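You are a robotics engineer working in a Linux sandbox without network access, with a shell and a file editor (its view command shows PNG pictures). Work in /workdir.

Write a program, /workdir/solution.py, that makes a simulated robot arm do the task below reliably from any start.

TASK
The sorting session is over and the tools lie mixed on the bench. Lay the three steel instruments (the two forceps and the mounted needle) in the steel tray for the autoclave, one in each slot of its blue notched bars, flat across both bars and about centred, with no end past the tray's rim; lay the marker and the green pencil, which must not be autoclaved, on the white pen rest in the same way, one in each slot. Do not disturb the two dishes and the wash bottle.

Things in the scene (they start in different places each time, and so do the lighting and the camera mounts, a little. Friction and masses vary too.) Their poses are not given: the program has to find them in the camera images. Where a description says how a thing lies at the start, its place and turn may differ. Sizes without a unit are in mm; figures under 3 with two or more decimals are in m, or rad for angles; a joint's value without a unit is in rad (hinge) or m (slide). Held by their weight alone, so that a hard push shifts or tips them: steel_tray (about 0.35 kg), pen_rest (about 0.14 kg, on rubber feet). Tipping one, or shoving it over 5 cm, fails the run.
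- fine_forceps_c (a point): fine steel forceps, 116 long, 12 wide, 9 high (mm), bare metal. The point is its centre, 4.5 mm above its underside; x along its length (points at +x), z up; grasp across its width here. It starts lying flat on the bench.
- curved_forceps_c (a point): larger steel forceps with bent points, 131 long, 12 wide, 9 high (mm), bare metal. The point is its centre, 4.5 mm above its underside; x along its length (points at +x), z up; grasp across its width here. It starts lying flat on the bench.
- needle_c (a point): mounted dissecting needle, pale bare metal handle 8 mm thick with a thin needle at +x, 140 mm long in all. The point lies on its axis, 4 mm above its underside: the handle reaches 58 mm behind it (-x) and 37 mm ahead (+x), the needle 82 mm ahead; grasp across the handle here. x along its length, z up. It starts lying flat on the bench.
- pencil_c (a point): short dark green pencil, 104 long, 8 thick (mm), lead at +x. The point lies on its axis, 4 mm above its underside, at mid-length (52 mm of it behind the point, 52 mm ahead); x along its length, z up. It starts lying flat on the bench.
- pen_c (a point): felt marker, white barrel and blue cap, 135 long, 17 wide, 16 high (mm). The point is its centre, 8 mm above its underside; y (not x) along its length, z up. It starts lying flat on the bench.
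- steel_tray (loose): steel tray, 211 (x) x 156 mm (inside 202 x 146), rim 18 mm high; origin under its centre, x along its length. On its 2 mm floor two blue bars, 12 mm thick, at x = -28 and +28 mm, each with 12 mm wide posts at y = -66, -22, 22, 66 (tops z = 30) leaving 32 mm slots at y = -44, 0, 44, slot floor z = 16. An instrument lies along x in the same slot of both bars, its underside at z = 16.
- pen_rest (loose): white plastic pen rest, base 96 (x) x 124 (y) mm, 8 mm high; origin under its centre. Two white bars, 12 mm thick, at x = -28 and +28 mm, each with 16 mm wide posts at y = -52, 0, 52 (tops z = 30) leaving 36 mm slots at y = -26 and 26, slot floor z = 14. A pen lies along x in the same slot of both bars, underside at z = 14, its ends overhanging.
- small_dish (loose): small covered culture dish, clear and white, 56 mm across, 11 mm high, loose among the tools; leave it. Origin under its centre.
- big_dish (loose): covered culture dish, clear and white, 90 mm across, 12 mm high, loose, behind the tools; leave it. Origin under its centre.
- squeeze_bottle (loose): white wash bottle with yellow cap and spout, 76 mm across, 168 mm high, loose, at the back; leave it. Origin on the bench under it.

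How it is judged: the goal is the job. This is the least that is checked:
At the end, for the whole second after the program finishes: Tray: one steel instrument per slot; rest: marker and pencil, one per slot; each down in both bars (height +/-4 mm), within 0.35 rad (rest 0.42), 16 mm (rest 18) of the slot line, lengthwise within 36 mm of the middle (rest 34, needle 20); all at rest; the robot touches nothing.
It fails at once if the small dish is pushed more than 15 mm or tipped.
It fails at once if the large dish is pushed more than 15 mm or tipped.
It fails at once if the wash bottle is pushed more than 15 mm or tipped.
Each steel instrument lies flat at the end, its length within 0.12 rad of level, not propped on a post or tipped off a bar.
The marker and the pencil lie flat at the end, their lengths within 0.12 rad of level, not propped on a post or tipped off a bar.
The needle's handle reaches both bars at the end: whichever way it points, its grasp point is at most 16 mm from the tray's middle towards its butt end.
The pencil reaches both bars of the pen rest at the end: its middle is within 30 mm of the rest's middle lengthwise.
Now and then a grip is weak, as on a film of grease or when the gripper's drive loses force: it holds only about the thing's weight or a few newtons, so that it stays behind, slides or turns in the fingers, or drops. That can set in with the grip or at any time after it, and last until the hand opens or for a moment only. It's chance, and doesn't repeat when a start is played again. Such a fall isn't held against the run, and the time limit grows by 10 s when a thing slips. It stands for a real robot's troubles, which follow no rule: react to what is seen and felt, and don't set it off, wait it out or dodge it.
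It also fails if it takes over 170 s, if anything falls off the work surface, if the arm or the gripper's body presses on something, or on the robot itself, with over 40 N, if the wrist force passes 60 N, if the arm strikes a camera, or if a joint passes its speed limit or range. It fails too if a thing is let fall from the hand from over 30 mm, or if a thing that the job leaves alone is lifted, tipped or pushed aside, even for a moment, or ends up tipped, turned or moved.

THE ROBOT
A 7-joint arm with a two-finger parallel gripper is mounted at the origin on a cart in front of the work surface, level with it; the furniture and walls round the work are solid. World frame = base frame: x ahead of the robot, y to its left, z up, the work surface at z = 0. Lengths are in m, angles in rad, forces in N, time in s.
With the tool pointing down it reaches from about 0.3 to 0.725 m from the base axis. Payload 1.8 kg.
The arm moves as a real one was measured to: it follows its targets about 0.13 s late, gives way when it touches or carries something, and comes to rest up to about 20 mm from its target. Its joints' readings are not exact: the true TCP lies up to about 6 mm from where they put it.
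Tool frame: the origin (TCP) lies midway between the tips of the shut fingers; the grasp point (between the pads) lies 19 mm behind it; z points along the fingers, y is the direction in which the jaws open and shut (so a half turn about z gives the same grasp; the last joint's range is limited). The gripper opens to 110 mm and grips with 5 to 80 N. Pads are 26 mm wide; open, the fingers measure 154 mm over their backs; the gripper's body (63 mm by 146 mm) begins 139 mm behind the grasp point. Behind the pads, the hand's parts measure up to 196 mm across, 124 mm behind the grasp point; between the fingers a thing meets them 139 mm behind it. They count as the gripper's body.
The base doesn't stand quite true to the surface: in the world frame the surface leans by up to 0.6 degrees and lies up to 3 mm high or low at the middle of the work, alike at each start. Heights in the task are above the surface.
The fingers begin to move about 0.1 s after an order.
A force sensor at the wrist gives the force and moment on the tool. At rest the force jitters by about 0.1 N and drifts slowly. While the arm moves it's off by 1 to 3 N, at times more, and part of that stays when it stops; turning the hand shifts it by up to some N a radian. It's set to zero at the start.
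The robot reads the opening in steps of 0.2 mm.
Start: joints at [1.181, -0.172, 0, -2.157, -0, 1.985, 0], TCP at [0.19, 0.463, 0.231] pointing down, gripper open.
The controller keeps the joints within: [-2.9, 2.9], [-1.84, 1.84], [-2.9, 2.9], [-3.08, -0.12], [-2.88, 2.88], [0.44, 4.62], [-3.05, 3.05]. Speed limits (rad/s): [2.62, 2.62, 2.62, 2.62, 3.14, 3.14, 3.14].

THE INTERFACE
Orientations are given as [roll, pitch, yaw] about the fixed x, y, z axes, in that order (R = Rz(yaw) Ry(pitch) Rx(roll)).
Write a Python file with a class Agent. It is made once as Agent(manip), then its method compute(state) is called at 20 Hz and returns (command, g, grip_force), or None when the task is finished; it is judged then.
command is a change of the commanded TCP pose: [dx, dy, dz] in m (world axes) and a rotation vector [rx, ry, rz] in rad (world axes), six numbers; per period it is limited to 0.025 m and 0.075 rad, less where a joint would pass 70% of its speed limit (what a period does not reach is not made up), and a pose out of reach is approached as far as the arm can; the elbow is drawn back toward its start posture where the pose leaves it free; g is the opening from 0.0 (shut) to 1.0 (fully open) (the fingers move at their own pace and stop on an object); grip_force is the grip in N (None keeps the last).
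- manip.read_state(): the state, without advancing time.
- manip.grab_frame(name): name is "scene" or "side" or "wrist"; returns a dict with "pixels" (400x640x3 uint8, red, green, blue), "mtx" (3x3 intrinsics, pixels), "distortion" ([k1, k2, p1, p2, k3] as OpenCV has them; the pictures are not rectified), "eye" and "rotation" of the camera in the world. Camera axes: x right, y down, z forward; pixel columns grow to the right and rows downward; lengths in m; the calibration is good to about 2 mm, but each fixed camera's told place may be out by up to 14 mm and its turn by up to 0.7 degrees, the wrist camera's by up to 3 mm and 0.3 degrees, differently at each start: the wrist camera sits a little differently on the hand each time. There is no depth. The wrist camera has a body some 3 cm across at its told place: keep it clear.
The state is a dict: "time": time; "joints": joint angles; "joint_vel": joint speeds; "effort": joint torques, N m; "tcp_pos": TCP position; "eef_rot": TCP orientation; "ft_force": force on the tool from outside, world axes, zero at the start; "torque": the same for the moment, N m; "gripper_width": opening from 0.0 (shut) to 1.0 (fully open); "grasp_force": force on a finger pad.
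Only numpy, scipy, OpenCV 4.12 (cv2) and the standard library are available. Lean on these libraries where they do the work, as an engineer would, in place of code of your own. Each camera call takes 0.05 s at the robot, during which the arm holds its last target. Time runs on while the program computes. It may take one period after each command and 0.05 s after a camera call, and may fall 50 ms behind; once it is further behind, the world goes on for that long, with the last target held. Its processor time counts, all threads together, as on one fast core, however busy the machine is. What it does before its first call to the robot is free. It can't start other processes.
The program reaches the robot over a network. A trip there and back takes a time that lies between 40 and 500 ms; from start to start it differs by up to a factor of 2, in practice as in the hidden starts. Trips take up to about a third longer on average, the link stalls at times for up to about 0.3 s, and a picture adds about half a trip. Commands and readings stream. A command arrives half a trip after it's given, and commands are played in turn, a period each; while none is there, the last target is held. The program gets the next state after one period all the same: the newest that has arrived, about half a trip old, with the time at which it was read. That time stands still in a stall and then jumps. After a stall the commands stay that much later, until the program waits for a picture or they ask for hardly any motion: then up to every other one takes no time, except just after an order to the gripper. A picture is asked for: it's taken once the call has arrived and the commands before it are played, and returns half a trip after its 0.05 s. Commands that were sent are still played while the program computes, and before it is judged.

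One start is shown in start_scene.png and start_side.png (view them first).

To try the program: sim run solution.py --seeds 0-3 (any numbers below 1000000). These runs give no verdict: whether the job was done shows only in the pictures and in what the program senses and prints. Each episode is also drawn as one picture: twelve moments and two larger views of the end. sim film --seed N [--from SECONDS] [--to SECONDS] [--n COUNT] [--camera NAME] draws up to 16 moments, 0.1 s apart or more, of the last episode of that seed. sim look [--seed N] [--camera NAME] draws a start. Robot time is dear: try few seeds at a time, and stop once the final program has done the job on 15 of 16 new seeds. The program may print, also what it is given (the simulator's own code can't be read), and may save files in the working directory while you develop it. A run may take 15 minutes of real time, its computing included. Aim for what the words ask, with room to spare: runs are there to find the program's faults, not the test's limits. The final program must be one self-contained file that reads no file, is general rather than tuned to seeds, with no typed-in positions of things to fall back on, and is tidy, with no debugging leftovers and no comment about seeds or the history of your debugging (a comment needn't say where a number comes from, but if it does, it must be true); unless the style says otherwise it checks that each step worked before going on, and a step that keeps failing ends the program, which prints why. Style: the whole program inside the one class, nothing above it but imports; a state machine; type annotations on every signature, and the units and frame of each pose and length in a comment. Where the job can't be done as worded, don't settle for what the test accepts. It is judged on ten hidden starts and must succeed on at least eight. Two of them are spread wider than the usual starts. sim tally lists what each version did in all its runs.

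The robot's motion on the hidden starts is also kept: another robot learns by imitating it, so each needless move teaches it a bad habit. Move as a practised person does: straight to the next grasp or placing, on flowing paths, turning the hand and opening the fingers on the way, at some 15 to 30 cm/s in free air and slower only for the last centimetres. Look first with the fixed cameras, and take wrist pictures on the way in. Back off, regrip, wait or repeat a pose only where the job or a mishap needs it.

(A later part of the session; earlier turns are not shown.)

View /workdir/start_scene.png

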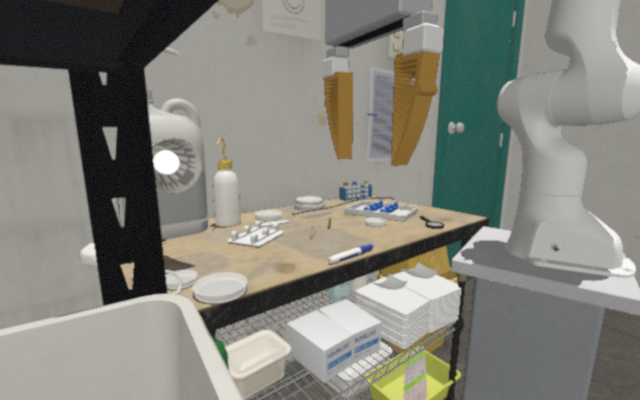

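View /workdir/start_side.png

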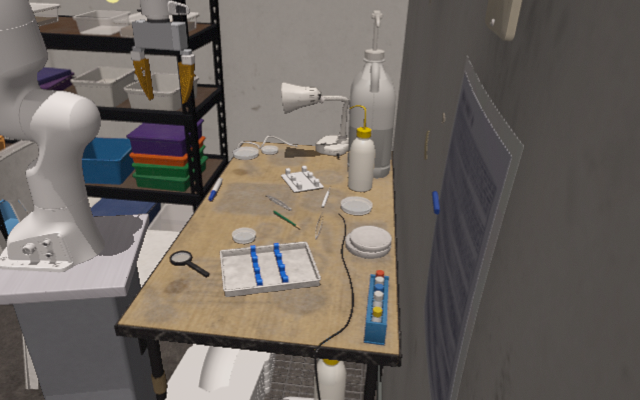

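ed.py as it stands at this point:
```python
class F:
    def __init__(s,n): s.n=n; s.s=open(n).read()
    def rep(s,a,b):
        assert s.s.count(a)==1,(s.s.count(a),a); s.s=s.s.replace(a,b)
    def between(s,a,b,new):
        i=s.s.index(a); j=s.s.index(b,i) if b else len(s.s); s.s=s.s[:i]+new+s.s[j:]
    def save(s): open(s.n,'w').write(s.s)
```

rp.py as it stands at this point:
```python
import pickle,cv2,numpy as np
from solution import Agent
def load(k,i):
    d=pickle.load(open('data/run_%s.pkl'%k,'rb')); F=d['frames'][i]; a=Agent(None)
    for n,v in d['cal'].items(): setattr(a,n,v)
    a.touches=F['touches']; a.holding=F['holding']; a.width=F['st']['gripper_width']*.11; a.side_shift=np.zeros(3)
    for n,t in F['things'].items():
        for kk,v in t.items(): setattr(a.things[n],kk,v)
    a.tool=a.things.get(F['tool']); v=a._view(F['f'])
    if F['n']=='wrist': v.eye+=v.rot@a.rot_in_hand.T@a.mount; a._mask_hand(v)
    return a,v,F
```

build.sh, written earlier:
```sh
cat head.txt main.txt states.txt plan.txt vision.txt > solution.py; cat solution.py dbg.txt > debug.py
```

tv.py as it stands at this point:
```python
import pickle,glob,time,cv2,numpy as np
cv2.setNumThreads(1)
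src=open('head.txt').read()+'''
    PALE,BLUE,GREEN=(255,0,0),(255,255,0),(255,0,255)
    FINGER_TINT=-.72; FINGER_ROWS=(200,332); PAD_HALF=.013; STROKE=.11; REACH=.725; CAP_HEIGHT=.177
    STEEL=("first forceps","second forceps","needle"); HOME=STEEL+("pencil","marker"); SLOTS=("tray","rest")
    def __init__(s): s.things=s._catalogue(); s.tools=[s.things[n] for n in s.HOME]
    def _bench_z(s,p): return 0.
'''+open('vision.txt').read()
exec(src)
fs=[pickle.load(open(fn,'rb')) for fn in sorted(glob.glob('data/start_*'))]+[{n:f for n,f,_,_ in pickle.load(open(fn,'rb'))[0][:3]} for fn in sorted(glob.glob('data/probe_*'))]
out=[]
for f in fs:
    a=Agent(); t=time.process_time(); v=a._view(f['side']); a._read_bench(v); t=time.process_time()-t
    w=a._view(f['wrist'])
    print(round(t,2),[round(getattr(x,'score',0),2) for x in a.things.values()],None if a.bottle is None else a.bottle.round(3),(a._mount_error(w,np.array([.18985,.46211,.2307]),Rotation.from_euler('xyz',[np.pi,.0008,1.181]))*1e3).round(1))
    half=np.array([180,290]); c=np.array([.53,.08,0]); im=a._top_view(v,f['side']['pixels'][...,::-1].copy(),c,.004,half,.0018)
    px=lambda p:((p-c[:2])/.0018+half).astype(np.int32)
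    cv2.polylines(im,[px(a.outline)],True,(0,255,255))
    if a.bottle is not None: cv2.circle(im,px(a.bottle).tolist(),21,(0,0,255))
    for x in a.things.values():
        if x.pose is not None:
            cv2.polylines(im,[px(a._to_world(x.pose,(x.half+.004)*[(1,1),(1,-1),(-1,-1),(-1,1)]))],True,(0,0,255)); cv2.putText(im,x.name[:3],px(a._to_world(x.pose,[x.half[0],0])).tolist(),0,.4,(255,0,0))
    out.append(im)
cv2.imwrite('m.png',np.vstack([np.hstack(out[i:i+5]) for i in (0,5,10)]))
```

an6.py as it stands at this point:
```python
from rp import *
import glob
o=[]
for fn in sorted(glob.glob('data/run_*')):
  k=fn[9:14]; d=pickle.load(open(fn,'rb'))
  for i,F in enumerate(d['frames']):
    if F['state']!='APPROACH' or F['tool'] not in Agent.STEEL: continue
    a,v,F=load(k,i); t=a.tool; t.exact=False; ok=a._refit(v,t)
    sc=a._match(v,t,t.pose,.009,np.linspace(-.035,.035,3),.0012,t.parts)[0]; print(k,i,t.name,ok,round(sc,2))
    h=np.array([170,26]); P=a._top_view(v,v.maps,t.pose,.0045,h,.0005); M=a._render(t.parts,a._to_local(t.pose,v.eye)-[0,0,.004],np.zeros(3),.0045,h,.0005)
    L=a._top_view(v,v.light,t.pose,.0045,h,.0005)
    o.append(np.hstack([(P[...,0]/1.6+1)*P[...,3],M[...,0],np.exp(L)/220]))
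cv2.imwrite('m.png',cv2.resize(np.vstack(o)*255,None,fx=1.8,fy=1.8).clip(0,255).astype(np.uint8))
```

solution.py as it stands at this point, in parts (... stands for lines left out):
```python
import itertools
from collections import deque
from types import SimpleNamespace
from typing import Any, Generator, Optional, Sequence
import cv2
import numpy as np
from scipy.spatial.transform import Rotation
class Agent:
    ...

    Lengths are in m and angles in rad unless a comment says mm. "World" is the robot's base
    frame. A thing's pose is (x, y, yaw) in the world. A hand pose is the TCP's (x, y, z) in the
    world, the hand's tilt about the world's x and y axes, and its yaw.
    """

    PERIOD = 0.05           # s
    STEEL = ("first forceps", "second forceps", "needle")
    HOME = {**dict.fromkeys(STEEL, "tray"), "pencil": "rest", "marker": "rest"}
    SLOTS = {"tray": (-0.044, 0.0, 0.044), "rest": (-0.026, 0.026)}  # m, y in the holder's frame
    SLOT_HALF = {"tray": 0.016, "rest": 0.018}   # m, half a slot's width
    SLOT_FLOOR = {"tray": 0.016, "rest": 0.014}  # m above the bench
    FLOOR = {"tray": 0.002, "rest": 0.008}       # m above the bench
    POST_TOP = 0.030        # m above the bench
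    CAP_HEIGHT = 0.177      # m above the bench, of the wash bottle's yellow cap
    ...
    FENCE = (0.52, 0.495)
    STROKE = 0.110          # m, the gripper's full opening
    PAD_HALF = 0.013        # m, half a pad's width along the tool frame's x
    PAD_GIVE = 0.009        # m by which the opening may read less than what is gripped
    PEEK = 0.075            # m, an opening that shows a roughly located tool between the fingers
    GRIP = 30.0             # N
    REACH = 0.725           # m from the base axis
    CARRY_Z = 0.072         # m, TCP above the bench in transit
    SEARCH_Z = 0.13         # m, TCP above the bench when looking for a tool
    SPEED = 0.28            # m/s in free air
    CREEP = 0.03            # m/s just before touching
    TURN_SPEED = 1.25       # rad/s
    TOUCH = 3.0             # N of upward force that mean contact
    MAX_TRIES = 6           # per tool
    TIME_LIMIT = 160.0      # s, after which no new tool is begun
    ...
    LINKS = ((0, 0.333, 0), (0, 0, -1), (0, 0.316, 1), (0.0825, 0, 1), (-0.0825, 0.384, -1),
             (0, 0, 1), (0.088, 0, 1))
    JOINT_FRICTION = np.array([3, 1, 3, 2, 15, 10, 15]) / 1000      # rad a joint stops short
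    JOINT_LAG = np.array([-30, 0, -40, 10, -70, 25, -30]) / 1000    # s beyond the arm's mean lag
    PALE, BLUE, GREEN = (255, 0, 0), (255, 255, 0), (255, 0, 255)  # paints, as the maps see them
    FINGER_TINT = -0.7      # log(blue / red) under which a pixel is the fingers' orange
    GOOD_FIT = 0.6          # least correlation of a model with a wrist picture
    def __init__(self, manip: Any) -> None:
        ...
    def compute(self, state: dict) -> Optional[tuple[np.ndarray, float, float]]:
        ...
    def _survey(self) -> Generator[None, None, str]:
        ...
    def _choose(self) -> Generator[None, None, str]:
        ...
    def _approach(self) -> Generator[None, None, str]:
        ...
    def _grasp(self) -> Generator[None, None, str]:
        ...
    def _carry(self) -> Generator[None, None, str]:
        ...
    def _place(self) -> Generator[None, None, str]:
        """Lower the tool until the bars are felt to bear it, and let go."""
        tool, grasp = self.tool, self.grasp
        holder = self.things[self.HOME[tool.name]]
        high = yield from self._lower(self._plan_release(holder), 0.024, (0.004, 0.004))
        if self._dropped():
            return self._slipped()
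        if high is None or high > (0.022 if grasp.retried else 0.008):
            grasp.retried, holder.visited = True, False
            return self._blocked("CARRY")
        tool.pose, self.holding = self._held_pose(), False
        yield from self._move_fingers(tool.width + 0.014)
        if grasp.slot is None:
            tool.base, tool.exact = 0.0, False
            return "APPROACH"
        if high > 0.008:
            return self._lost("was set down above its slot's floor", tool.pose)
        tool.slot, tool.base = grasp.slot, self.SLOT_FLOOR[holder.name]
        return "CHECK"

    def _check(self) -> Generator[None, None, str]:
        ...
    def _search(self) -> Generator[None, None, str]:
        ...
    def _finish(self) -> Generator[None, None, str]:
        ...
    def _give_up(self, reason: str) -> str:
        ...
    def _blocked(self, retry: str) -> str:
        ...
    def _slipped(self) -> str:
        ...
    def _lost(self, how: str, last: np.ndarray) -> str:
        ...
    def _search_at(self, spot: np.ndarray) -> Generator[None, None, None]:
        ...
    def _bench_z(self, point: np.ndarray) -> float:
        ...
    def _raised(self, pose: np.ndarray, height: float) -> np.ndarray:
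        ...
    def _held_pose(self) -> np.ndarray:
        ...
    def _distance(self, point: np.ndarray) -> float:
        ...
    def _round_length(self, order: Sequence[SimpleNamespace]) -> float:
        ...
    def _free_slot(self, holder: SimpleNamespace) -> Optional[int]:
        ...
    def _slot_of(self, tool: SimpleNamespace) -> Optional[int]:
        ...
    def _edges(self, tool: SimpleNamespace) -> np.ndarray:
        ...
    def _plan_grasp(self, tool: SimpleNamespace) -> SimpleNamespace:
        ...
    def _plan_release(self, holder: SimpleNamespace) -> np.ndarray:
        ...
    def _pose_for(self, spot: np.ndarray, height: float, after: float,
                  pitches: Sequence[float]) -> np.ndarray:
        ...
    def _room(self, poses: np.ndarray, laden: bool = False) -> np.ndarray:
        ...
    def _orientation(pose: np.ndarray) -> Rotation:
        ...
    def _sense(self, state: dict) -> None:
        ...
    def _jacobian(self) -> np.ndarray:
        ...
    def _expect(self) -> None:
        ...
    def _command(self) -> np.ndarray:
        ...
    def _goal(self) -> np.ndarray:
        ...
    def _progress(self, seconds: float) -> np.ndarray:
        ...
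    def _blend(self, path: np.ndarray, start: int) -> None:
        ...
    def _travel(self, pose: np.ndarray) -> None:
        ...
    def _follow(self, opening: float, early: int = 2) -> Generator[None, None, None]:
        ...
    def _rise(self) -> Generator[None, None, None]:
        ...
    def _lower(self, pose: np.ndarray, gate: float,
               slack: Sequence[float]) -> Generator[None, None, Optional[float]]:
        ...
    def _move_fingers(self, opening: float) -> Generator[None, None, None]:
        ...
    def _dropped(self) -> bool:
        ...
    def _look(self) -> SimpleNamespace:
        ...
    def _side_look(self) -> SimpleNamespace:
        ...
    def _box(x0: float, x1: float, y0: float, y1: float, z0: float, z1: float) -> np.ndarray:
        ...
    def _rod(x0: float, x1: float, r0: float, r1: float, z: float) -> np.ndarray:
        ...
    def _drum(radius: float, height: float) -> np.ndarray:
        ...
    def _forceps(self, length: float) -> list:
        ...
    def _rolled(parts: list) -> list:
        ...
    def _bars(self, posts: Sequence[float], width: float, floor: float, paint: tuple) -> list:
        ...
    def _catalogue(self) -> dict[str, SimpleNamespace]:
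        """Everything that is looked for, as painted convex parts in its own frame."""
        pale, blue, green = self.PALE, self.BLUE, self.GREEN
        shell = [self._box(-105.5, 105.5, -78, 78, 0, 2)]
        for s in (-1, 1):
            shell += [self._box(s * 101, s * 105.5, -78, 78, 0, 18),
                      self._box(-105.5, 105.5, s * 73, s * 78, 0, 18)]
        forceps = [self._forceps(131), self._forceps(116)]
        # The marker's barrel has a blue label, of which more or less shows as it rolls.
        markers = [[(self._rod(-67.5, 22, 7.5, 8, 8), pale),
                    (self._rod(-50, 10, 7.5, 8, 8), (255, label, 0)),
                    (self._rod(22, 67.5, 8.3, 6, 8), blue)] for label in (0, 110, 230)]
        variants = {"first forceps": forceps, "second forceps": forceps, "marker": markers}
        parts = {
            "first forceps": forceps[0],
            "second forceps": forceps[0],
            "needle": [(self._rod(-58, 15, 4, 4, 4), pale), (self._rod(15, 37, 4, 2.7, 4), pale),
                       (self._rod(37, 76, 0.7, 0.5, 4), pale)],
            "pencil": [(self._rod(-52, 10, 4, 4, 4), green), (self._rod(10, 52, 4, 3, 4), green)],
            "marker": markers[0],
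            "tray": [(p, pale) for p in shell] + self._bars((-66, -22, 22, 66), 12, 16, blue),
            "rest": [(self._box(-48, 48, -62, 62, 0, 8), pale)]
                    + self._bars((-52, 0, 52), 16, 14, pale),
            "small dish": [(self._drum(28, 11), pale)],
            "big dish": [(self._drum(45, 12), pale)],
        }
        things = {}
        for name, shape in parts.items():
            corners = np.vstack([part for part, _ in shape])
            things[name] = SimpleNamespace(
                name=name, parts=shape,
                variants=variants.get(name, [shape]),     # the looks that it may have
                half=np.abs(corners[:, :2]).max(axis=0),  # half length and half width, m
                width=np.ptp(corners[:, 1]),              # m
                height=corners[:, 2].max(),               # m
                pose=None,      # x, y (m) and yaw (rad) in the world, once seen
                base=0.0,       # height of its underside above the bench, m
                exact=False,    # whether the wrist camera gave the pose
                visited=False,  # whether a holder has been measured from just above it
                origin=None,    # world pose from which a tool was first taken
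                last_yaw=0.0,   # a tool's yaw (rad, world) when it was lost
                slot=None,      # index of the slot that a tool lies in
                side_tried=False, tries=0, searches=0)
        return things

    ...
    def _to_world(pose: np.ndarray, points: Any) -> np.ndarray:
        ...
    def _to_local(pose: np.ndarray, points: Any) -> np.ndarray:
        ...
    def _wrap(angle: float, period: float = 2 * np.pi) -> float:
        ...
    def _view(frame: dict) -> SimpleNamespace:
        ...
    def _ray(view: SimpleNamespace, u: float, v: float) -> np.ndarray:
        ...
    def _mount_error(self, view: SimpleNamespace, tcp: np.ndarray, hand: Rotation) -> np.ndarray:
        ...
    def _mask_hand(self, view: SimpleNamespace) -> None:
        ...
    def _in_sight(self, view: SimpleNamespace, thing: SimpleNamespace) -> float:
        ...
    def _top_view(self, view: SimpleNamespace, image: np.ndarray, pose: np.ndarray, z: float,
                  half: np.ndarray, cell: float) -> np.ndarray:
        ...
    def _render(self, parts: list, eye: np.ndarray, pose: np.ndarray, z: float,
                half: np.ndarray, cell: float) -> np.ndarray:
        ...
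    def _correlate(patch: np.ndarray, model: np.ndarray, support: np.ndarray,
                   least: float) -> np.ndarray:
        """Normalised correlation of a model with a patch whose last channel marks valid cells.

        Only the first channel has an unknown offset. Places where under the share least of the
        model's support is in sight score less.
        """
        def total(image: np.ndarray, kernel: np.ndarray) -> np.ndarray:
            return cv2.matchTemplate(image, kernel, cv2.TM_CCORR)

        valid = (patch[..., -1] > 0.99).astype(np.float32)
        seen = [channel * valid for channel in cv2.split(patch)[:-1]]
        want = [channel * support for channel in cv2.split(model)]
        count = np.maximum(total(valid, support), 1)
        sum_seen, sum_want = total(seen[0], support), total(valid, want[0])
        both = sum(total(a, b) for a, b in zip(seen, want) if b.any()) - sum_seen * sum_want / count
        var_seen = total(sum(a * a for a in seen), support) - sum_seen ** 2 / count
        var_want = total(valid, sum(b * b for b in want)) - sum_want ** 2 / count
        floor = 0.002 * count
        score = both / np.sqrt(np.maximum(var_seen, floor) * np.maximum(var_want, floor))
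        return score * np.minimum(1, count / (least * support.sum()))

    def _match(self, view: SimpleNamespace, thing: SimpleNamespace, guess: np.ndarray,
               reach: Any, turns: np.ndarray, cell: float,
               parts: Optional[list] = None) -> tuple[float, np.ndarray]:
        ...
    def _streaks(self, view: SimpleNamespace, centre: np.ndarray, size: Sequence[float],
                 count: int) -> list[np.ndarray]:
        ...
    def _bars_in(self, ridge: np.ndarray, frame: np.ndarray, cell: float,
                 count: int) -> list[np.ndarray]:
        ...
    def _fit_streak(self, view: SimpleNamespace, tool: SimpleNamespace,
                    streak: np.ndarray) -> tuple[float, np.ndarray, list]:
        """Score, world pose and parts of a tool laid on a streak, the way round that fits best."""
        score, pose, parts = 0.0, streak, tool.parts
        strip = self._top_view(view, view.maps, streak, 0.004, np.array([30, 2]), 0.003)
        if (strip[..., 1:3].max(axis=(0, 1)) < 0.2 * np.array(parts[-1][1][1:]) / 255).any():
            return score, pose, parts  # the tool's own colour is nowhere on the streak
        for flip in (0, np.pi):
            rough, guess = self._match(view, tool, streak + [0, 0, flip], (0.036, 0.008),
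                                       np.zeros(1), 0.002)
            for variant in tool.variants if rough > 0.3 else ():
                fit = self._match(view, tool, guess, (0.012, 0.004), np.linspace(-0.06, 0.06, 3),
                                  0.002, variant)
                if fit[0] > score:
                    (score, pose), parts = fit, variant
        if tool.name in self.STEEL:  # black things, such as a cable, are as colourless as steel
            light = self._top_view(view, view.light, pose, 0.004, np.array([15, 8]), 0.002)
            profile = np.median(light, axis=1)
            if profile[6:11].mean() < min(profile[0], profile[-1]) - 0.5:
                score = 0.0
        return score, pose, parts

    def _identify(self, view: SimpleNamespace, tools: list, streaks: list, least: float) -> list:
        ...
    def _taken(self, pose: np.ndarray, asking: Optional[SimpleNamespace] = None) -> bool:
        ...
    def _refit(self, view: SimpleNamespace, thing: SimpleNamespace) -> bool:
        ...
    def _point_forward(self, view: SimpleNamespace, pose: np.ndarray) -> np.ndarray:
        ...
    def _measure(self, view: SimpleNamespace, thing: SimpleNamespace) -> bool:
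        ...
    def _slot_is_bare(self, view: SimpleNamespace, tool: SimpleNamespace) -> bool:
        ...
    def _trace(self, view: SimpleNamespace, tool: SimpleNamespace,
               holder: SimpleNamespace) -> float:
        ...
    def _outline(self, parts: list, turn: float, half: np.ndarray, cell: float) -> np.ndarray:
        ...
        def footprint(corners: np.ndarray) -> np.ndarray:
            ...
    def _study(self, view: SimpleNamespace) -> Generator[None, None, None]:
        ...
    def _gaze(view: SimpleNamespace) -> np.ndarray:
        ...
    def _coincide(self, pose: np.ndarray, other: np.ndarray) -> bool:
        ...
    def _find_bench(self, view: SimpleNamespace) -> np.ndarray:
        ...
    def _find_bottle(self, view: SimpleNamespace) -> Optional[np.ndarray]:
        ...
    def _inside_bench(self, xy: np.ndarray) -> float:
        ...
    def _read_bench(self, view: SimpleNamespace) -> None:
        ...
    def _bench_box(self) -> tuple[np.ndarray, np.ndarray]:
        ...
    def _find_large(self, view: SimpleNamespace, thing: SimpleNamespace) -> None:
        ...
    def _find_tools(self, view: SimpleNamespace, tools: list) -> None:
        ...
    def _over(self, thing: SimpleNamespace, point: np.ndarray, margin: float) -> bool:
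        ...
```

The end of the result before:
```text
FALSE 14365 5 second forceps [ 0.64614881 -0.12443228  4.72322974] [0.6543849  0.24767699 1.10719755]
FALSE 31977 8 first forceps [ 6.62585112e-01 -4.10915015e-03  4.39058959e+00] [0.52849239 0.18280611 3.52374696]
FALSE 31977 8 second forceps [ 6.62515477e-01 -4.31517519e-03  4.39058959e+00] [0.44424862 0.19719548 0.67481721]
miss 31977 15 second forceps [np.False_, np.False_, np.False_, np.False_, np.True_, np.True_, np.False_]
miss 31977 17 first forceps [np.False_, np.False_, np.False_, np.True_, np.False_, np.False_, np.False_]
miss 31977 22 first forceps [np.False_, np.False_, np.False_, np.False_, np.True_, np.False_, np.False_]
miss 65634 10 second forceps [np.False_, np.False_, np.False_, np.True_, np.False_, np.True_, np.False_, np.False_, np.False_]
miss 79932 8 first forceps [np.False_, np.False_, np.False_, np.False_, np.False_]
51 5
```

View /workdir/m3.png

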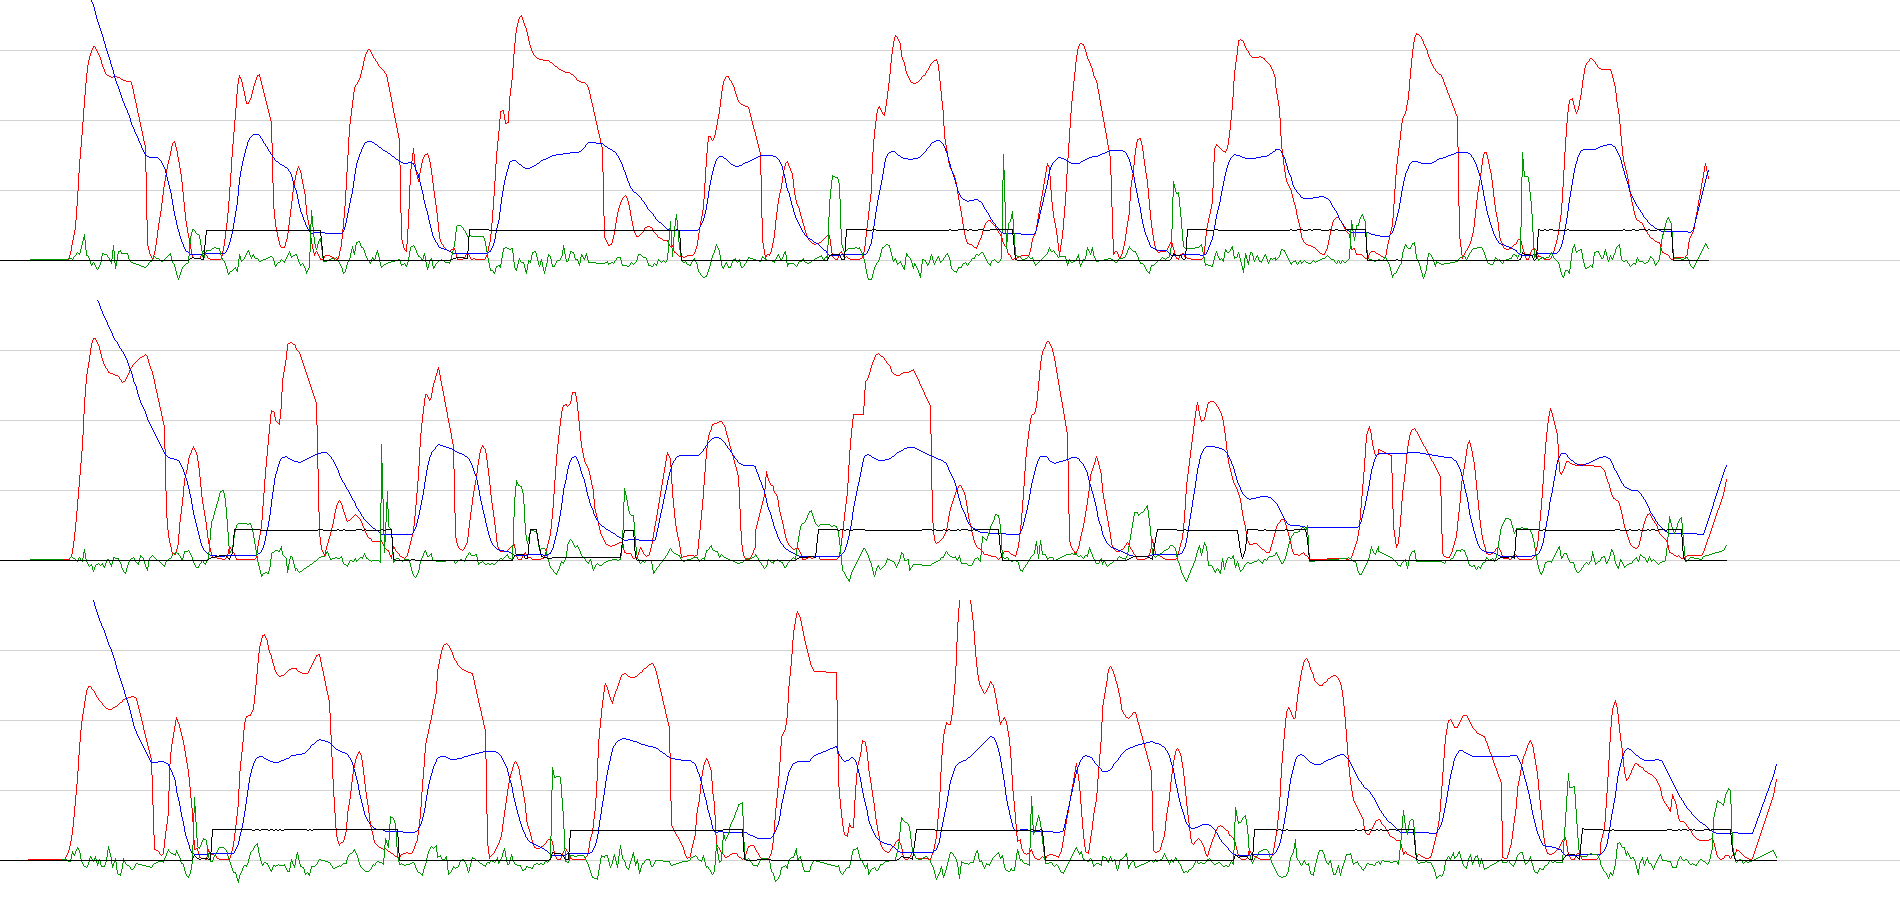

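```bash
cd /workdir; python3 - <<'E'
from ed import F
f=F('vision.txt')
f.rep('''        for flip in (0, np.pi):
            rough, guess = self._match(view, tool, streak + [0, 0, flip], (0.036, 0.008),
                                       np.zeros(1), 0.002)
''','''        close = np.linalg.norm(view.eye - [*streak[:2], 0]) < 0.7  # then thin blades show singly
        turns = np.linspace(-0.08, 0.08, 3) if close else np.zeros(1)
        for flip in (0, np.pi):
            rough, guess = self._match(view, tool, streak + [0, 0, flip], (0.036, 0.01), turns, 0.002)
''')
f.between("            light = self._top_view(view, view.light, pose, 0.004","                score = 0.0",'''            light = self._top_view(view, view.light, pose, 0.004, np.array([40, 14]), 0.001)
            dark = np.minimum(light[0], light[-1]) - light[6:-6].min(axis=0)
            self.DK=np.median(dark)
            if np.median(dark) > self.DARK:
''')
f.save()
f=F('states.txt'); f.rep("(0.004, 0.004)","(0.005, 0.005)"); f.save()
E
sh build.sh; cat > dk.py <<'E'
from rp import *
import glob
Agent.DARK=9
R={}
def go(a,v,S,kind,truth):
    for s in S:
      if any(a._over(h,s,.015) for h in a.holders): continue
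      for n in('first forceps','needle'):
        sc,p,_=a._fit_streak(v,a.things[n],s)
        if sc>.5:
            near=[k for k,q in truth.items() if q is not None and np.linalg.norm((q-p)[:2])<.04]
            if near and near[0] not in a.STEEL: continue
            R.setdefault((kind,bool(near)),[]).append((round(float(a.DK),2),round(sc,2),*p[:2].round(2).tolist()))
for fn in sorted(glob.glob('data/run_*')):
  k=fn[9:14]; d=pickle.load(open(fn,'rb'))
  for i,F in enumerate(d['frames'][:-1]):
    if i<1 or F['holding']: continue
    a,v,F=load(k,i)
    if i==1:
        for n,t in d['frames'][2]['things'].items(): a.things[n].pose=t['pose']
    S=a._streaks(v,a._gaze(v),(.25,.25),5) if F['n']=='wrist' else a._streaks(v,*a._bench_box(),8)
    go(a,v,S,F['n'],{t.name:t.pose for t in a.tools})
for k,r in R.items(): print(k,len(r),sorted(r)[-8:] if k[1] else sorted(r))
E
python3 dk.py
```

```text
('side', True) 41 [(0.15, 0.62, 0.52, 0.09), (0.15, 0.74, 0.53, 0.13), (0.15, 0.98, 0.5, 0.04), (0.17, 0.87, 0.65, 0.25), (0.19, 0.93, 0.53, 0.21), (0.22, 0.89, 0.53, 0.2), (0.32, 0.92, 0.57, 0.06), (0.32, 0.93, 0.58, 0.06)]
('side', False) 123 [(-0.44, 0.65, 0.58, 0.25), (-0.41, 0.58, 0.46, 0.31), (-0.19, 0.59, 0.46, 0.32), (-0.19, 0.64, 0.52, 0.05), (-0.15, 0.65, 0.59, -0.37), (-0.07, 0.6, 0.5, 0.28), (-0.06, 0.51, 0.43, 0.19), (-0.06, 0.65, 0.3, -0.12), (0.01, 0.71, 0.63, 0.19), (0.01, 0.87, 0.64, 0.21), (0.02, 0.59, 0.39, 0.17), (0.04, 0.55, 0.56, -0.39), (0.05, 0.78, 0.32, -0.14), (0.05, 0.93, 0.45, 0.2), (0.07, 0.84, 0.29, 0.29), (0.1, 0.63, 0.29, -0.14), (0.12, 0.84, 0.31, -0.15), (0.17, 0.6, 0.68, -0.34), (0.18, 0.59, 0.65, -0.33), (0.18, 0.67, 0.3, 0.32), (0.25, 0.58, 0.65, -0.31), (0.25, 0.59, 0.68, -0.32), (0.28, 0.52, 0.43, 0.18), (0.3, 0.79, 0.3, -0.12), (0.32, 0.52, 0.57, -0.37), (0.32, 0.62, 0.66, -0.27), (0.34, 0.59, 0.69, -0.27), (0.36, 0.6, 0.69, -0.32), (0.43, 0.76, 0.33, 0.35), (0.44, 0.68, 0.35, 0.45), (0.44, 0.75, 0.35, 0.43), (0.45, 0.67, 0.32, 0.33),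 (0.45, 0.69, 0.36, 0.46), (0.45, 0.75, 0.35, 0.45), (0.49, 0.55, 0.66, 0.0), (0.51, 0.63, 0.68, 0.04), (0.52, 0.57, 0.67, -0.29), (0.53, 0.55, 0.66, 0.04), (0.53, 0.64, 0.66, 0.01), (0.53, 0.67, 0.67, 0.04), (0.56, 0.71, 0.69, 0.09), (0.57, 0.64, 0.68, 0.05), (0.58, 0.67, 0.68, 0.09), (0.65, 0.64, 0.63, -0.13), (0.65, 0.72, 0.64, -0.12), (0.66, 0.53, 0.66, 0.01), (0.66, 0.57, 0.68, 0.06), (0.66, 0.6, 0.64, -0.16), (0.66, 0.71, 0.63, -0.15), (0.68, 0.64, 0.67, 0.02), (0.69, 0.69, 0.68, 0.05), (0.7, 0.55, 0.68, 0.06), (0.7, 0.57, 0.68, 0.05), (0.7, 0.66, 0.68, 0.04), (0.71, 0.57, 0.67, 0.03), (0.72, 0.51, 0.67, 0.06), (0.72, 0.54, 0.67, 0.0), (0.74, 0.55, 0.65, -0.08), (0.74, 0.66, 0.65, -0.12), (0.76, 0.63, 0.65, -0.1), (0.77, 0.63, 0.65, -0.1), (0.78, 0.5, 0.64, -0.13), (0.78, 0.51, 0.65, -0.15), (0.78, 0.68, 0.62, -0.29), (0.78, 0.74, 0.64, -0.12), (0.79, 0.5, 0.61, -0.32), (0.79, 0.51, 0.58, -0.35), (0.79, 0.57, 0.58, -0.36), (0.79, 0.68, 0.65, -0.1), (0.79, 0.7, 0.62, -0.3), (0.8, 0.53, 0.65, -0.17), (0.8, 0.7, 0.65, -0.13), (0.81, 0.53, 0.62, -0.27), (0.81, 0.62, 0.63, -0.17), (0.82, 0.53, 0.64, -0.27), (0.82, 0.56, 0.64, -0.22), (0.82, 0.6, 0.65, -0.2), (0.83, 0.51, 0.63, -0.21), (0.84, 0.53, 0.63, -0.28), (0.84, 0.6, 0.65, -0.15), (0.84, 0.67, 0.65, -0.13), (0.86, 0.54, 0.63, -0.3), (0.86, 0.65, 0.29, -0.11), (0.86, 0.65, 0.57, -0.38), (0.86, 0.84, 0.3, -0.12), (0.87, 0.51, 0.63, -0.27), (0.87, 0.51, 0.64, -0.19), (0.89, 0.54, 0.61, -0.3), (0.89, 0.54, 0.64, -0.24), (0.89, 0.59, 0.63, -0.28), (0.9, 0.53, 0.63, -0.3), (0.9, 0.58, 0.62, -0.33), (0.91, 0.51, 0.62, -0.28), (0.92, 0.6, 0.61, -0.33), (0.92, 0.6, 0.63, -0.28), (0.92, 0.6, 0.63, -0.27), (0.92, 0.6, 0.64, -0.25), (0.95, 0.51, 0.63, -0.29), (0.97, 0.52, 0.58, -0.35), (0.97, 0.61, 0.6, -0.34), (0.97, 0.61, 0.63, -0.3), (0.97, 0.69, 0.64, -0.28), (0.98, 0.52, 0.6, -0.34), (0.98, 0.68, 0.58, -0.36), (0.99, 0.53, 0.6, -0.33), (1.0, 0.65, 0.6, -0.34), (1.14, 0.69, 0.32, 0.37), (1.16, 0.63, 0.3, -0.12), (1.19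, 0.6, 0.28, -0.09), (1.19, 0.78, 0.32, 0.39), (1.19, 0.81, 0.31, -0.13), (1.23, 0.63, 0.3, -0.12), (1.25, 0.63, 0.3, -0.1), (1.26, 0.63, 0.3, -0.09), (1.26, 0.84, 0.3, -0.11), (1.27, 0.66, 0.29, -0.1), (1.28, 0.66, 0.3, -0.09), (1.28, 0.74, 0.35, 0.49), (1.28, 0.8, 0.32, -0.13), (1.28, 0.82, 0.32, -0.11), (1.29, 0.82, 0.3, -0.12), (1.31, 0.68, 0.35, 0.5), (1.31, 0.81, 0.32, -0.11)]
('wrist', True) 100 [(0.54, 0.91, 0.53, 0.19), (0.55, 0.93, 0.53, 0.19), (0.57, 0.79, 0.54, 0.11), (0.58, 0.9, 0.44, 0.2), (0.59, 0.56, 0.6, 0.06), (0.68, 0.88, 0.59, 0.05), (0.71, 0.59, 0.54, 0.13), (0.74, 0.88, 0.54, 0.1)]
('wrist', False) 148 [(-1.23, 0.54, 0.66, 0.03), (-1.01, 0.71, 0.46, 0.43), (-0.75, 0.55, 0.45, 0.57), (-0.74, 0.62, 0.43, 0.33), (-0.69, 0.58, 0.55, 0.01), (-0.66, 0.63, 0.42, -0.02), (-0.57, 0.56, 0.39, 0.54), (-0.24, 0.6, 0.41, 0.19), (-0.04, 0.6, 0.42, 0.06), (-0.03, 0.51, 0.59, 0.22), (-0.03, 0.53, 0.37, 0.19), (-0.03, 0.57, 0.5, 0.04), (-0.02, 0.5, 0.65, 0.17), (-0.01, 0.51, 0.58, 0.28), (-0.01, 0.53, 0.65, 0.17), (-0.01, 0.57, 0.63, 0.02), (-0.01, 0.62, 0.51, 0.03), (-0.01, 0.67, 0.56, 0.1), (-0.01, 0.71, 0.48, 0.09), (0.0, 0.51, 0.36, 0.19), (0.0, 0.51, 0.39, -0.21), (-0.0, 0.53, 0.48, -0.04), (0.0, 0.53, 0.56, 0.01), (0.0, 0.55, 0.66, 0.31), (0.0, 0.56, 0.64, 0.23), (0.0, 0.61, 0.42, 0.06), (-0.0, 0.62, 0.39, 0.17), (-0.0, 0.63, 0.28, -0.19), (0.01, 0.51, 0.45, -0.01), (0.01, 0.52, 0.38, 0.19), (0.01, 0.53, 0.65, 0.24), (0.01, 0.54, 0.43, -0.01), (0.01, 0.59, 0.28, -0.19), (0.02, 0.51, 0.54, 0.14), (0.02, 0.51, 0.55, 0.46), (0.02, 0.52, 0.39, 0.19), (0.02, 0.52, 0.43, -0.0), (0.02, 0.53, 0.69, 0.2), (0.02, 0.55, 0.42, -0.02), (0.02, 0.6, 0.45, 0.43), (0.02, 0.63, 0.5, 0.04), (0.02, 0.66, 0.57, 0.11), (0.02, 0.97, 0.4, 0.31), (0.03, 0.51, 0.56, 0.06), (0.03, 0.54, 0.62, 0.02), (0.03, 0.55, 0.64, 0.32), (0.03, 0.62, 0.53, 0.17), (0.03, 0.67, 0.51, 0.26), (0.03, 0.73, 0.66, 0.26), (0.04, 0.5, 0.43, -0.05), (0.04, 0.5, 0.56, 0.5), (0.04, 0.55, 0.41, 0.17), (0.04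, 0.59, 0.53, 0.18), (0.04, 0.62, 0.48, -0.07), (0.05, 0.54, 0.52, -0.05), (0.05, 0.7, 0.45, 0.2), (0.05, 0.72, 0.66, 0.27), (0.05, 0.76, 0.45, 0.2), (0.06, 0.51, 0.56, 0.06), (0.06, 0.52, 0.56, 0.06), (0.06, 0.55, 0.57, 0.07), (0.06, 0.56, 0.58, 0.23), (0.06, 0.59, 0.57, 0.05), (0.07, 0.53, 0.43, -0.14), (0.09, 0.5, 0.61, 0.15), (0.09, 0.63, 0.51, 0.03), (0.09, 0.72, 0.68, 0.07), (0.11, 0.7, 0.45, 0.29), (0.11, 0.71, 0.67, 0.07), (0.12, 0.56, 0.28, 0.15), (0.13, 0.63, 0.67, 0.08), (0.14, 0.66, 0.59, 0.22), (0.18, 0.52, 0.61, 0.14), (0.18, 0.7, 0.47, 0.27), (0.19, 0.53, 0.43, 0.13), (0.2, 0.55, 0.39, 0.07), (0.25, 0.52, 0.62, 0.2), (0.25, 0.59, 0.41, 0.17), (0.29, 0.51, 0.62, 0.23), (0.3, 0.77, 0.62, 0.18), (0.31, 0.59, 0.41, 0.17), (0.31, 0.77, 0.62, 0.18), (0.33, 0.52, 0.54, 0.25), (0.4, 0.79, 0.61, 0.18), (0.41, 0.56, 0.57, -0.01), (0.42, 0.79, 0.61, 0.18), (0.45, 0.9, 0.53, 0.24), (0.54, 0.63, 0.67, 0.01), (0.56, 0.52, 0.72, 0.08), (0.74, 0.63, 0.68, 0.06), (0.76, 0.6, 0.67, 0.09), (0.8, 0.58, 0.32, -0.14), (0.82, 0.5, 0.65, -0.12), (0.82, 0.64, 0.64, -0.08), (0.84, 0.69, 0.63, -0.21), (0.88, 0.8, 0.33, -0.13), (0.89, 0.58, 0.64, -0.21), (0.95, 0.74, 0.68, 0.06), (1.05, 0.51, 0.29, -0.1), (1.05, 0.64, 0.64, -0.12), (1.06, 0.82, 0.64, -0.12), (1.12, 0.51, 0.29, -0.1), (1.12, 0.93, 0.29, -0.1), (1.18, 0.57, 0.65, -0.12), (1.18, 0.75, 0.64, -0.07), (1.19, 0.64, 0.65, -0.11), (1.19, 0.82, 0.64, -0.11), (1.22, 0.52, 0.66, 0.01), (1.22, 0.82, 0.64, -0.11), (1.25, 0.69, 0.66, -0.01), (1.26, 0.59, 0.67, 0.03), (1.29, 0.6, 0.67, 0.02), (1.29, 0.79, 0.67, 0.04), (1.3, 0.73, 0.66, -0.03), (1.31, 0.68, 0.67, 0.04), (1.31, 0.91, 0.3, -0.1), (1.32, 0.52, 0.29, -0.1), (1.32, 0.52, 0.67, -0.03), (1.32, 0.57, 0.64, -0.19), (1.33, 0.59, 0.64, -0.2), (1.33, 0.81, 0.64, -0.15), (1.33, 0.82, 0.64, -0.16), (1.34, 0.51, 0.64, -0.09), (1.34, 0.53, 0.65, -0.11), (1.34, 0.53, 0.65, -0.11), (1.34, 0.63, 0.67, 0.02), (1.35, 0.51, 0.56, -0.37), (1.35, 0.84, 0.64, -0.23), (1.36, 0.74, 0.64, -0.12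), (1.37, 0.6, 0.64, -0.14), (1.38, 0.8, 0.64, -0.13), (1.4, 0.77, 0.29, -0.11), (1.41, 0.87, 0.3, -0.12), (1.42, 0.7, 0.65, -0.02), (1.42, 0.72, 0.56, -0.36), (1.43, 0.72, 0.65, -0.02), (1.54, 0.53, 0.67, 0.05), (1.57, 0.74, 0.67, 0.05), (1.67, 0.67, 0.67, 0.01), (1.7, 0.79, 0.29, -0.1), (1.71, 0.52, 0.67, 0.05), (1.74, 0.61, 0.66, 0.0), (1.76, 0.77, 0.32, -0.13), (1.77, 0.81, 0.68, 0.06), (1.79, 0.51, 0.29, -0.1), (1.85, 0.78, 0.32, -0.13), (1.87, 0.52, 0.29, -0.08), (2.11, 0.57, 0.29, -0.08)]
```

```bash
cd /workdir; python3 - <<'E'
from ed import F
f=F('vision.txt')
f.rep('''        floor = 0.002 * count
        score = both / np.sqrt(np.maximum(var_seen, floor) * np.maximum(var_want, floor))
''','''        var_want = np.maximum(var_want, 0.002 * count)
        score = both / np.sqrt(np.maximum(var_seen, 0.3 * var_want) * var_want)
''')
f.rep("model's support is in sight score less.","model's support is in sight score less, and so do faint ones such as stains.")
f.rep("self.DARK","(0.8 if close else 0.42)")
f.save()
f=F('dk.py'); f.rep("(round(float(a.DK),2),round(sc,2),*p[:2].round(2).tolist())","(round(sc,2),round(float(a.DK),1),n[0],k,i,*p[:2].round(2).tolist())")
f.rep("            if near and near[0] not in a.STEEL: continue","            if near and (n[-3:] not in [x[-3:] for x in near]): continue")
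f.rep("sorted(r)[-8:] if k[1] else sorted(r)","sorted(r)[:14] if k[1] else sorted(r)[-24:]"); f.save()
E
sh build.sh; python3 dk.py;python3 an6.py | awk '{printf $NF" "}'
```

```text
('side', True) 21 [(0.57, 0.1, 'f', '31576', 1, 0.53, 0.13), (0.65, 0.2, 'f', '14365', 1, 0.65, 0.25), (0.77, 0.1, 'f', '36534', 1, 0.59, 0.11), (0.81, 0.0, 'f', '41085', 1, 0.38, 0.23), (0.82, 0.1, 'f', '36534', 1, 0.52, -0.02), (0.89, 0.0, 'n', '41085', 1, 0.58, 0.24), (0.91, 0.1, 'f', '41085', 1, 0.46, 0.13), (0.92, 0.1, 'f', '31977', 1, 0.46, 0.21), (0.92, 0.3, 'f', '31576', 1, 0.57, 0.06), (0.93, 0.0, 'f', '65634', 1, 0.57, -0.01), (0.93, -0.0, 'f', '79932', 1, 0.51, 0.09), (0.93, 0.2, 'n', '65634', 1, 0.53, 0.21), (0.94, 0.0, 'f', '31977', 1, 0.54, 0.2), (0.94, 0.0, 'f', '31977', 16, 0.54, 0.19)]
('side', False) 20 [(0.52, -0.4, 'f', '31977', 1, 0.46, 0.31), (0.58, -0.1, 'n', '65634', 9, 0.59, -0.37), (0.58, 0.3, 'n', '14365', 1, 0.65, -0.31), (0.59, 0.2, 'n', '14365', 11, 0.65, -0.33), (0.59, 0.3, 'n', '14365', 1, 0.68, -0.32), (0.59, 0.3, 'n', '31576', 1, 0.69, -0.27), (0.6, -0.1, 'n', '14365', 1, 0.5, 0.28), (0.6, 0.2, 'n', '14365', 11, 0.68, -0.34), (0.6, 0.4, 'n', '79932', 1, 0.69, -0.32), (0.61, 0.1, 'n', '14365', 11, 0.29, 0.29), (0.62, 0.3, 'n', '31576', 1, 0.66, -0.27), (0.63, 0.1, 'f', '14365', 11, 0.29, -0.14), (0.64, -0.2, 'f', '65634', 1, 0.52, 0.05), (0.65, -0.4, 'n', '31576', 1, 0.58, 0.25), (0.65, -0.1, 'f', '65634', 9, 0.3, -0.12), (0.67, 0.0, 'f', '14365', 11, 0.64, 0.21), (0.78, 0.0, 'n', '65634', 9, 0.32, -0.14), (0.79, 0.3, 'n', '31977', 16, 0.3, -0.12), (0.84, 0.1, 'n', '14365', 11, 0.31, -0.15), (0.92, 0.0, 'f', '31977', 16, 0.45, 0.2)]
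('wrist', True) 61 [(0.52, 0.0, 'f', '31977', 9, 0.52, 0.18), (0.56, 0.1, 'f', '65634', 10, 0.61, 0.18), (0.56, 0.1, 'f', '65634', 10, 0.61, 0.18), (0.58, 0.0, 'f', '31576', 5, 0.58, 0.04), (0.58, 0.0, 'n', '65634', 8, 0.54, 0.16), (0.65, 0.0, 'f', '41085', 2, 0.38, 0.23), (0.65, 0.0, 'f', '41085', 5, 0.47, 0.13), (0.65, 0.4, 'f', '31977', 6, 0.44, 0.2), (0.66, 0.1, 'f', '31977', 17, 0.45, 0.2), (0.67, 0.1, 'f', '31977', 17, 0.45, 0.2), (0.68, 0.0, 'f', '14365', 12, 0.66, 0.26), (0.68, 0.1, 'f', '31977', 22, 0.53, 0.24), (0.68, 0.4, 'f', '31977', 2, 0.44, 0.19), (0.69, 0.5, 'f', '14365', 7, 0.65, 0.26)]
('wrist', False) 34 [(0.58, 0.8, 'n', '65634', 5, 0.32, -0.14), (0.59, 0.3, 'f', '65634', 2, 0.61, 0.18), (0.59, 0.3, 'f', '65634', 2, 0.61, 0.18), (0.6, -0.2, 'n', '65634', 11, 0.41, 0.19), (0.6, -0.0, 'n', '36534', 4, 0.42, 0.06), (0.61, 0.0, 'n', '36534', 2, 0.42, 0.06), (0.62, -0.0, 'n', '65634', 2, 0.51, 0.03), (0.63, -0.7, 'n', '31977', 8, 0.42, -0.02), (0.63, 0.0, 'f', '31977', 15, 0.44, 0.19), (0.63, 0.1, 'n', '65634', 4, 0.51, 0.03), (0.63, 0.1, 'n', '65634', 10, 0.67, 0.08), (0.66, 0.0, 'n', '41085', 5, 0.57, 0.11), (0.66, 0.1, 'n', '31576', 13, 0.59, 0.22), (0.67, 0.0, 'n', '14365', 7, 0.51, 0.26), (0.67, -0.0, 'n', '41085', 4, 0.56, 0.1), (0.67, 0.1, 'f', '31977', 15, 0.45, 0.2), (0.68, 0.1, 'f', '14365', 10, 0.66, 0.27), (0.69, 0.0, 'f', '14365', 10, 0.66, 0.26), (0.7, 0.1, 'n', '31977', 2, 0.45, 0.29), (0.7, 0.1, 'n', '36534', 8, 0.67, 0.07), (0.7, 0.2, 'n', '31977', 6, 0.47, 0.27), (0.72, 0.1, 'n', '36534', 6, 0.68, 0.07), (0.9, 0.4, 'f', '31977', 21, 0.53, 0.24), (0.97, 0.0, 'n', '36534', 2, 0.4, 0.31)]
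0.99 0.89 0.79 0.78 0.98 0.99 0.86 0.87 0.98 0.98 0.91 0.34 0.76 0.84 0.78 0.97 0.89 0.86 0.77 0.97 0.7 0.87 0.98 0.73 0.98 0.86 0.89
```

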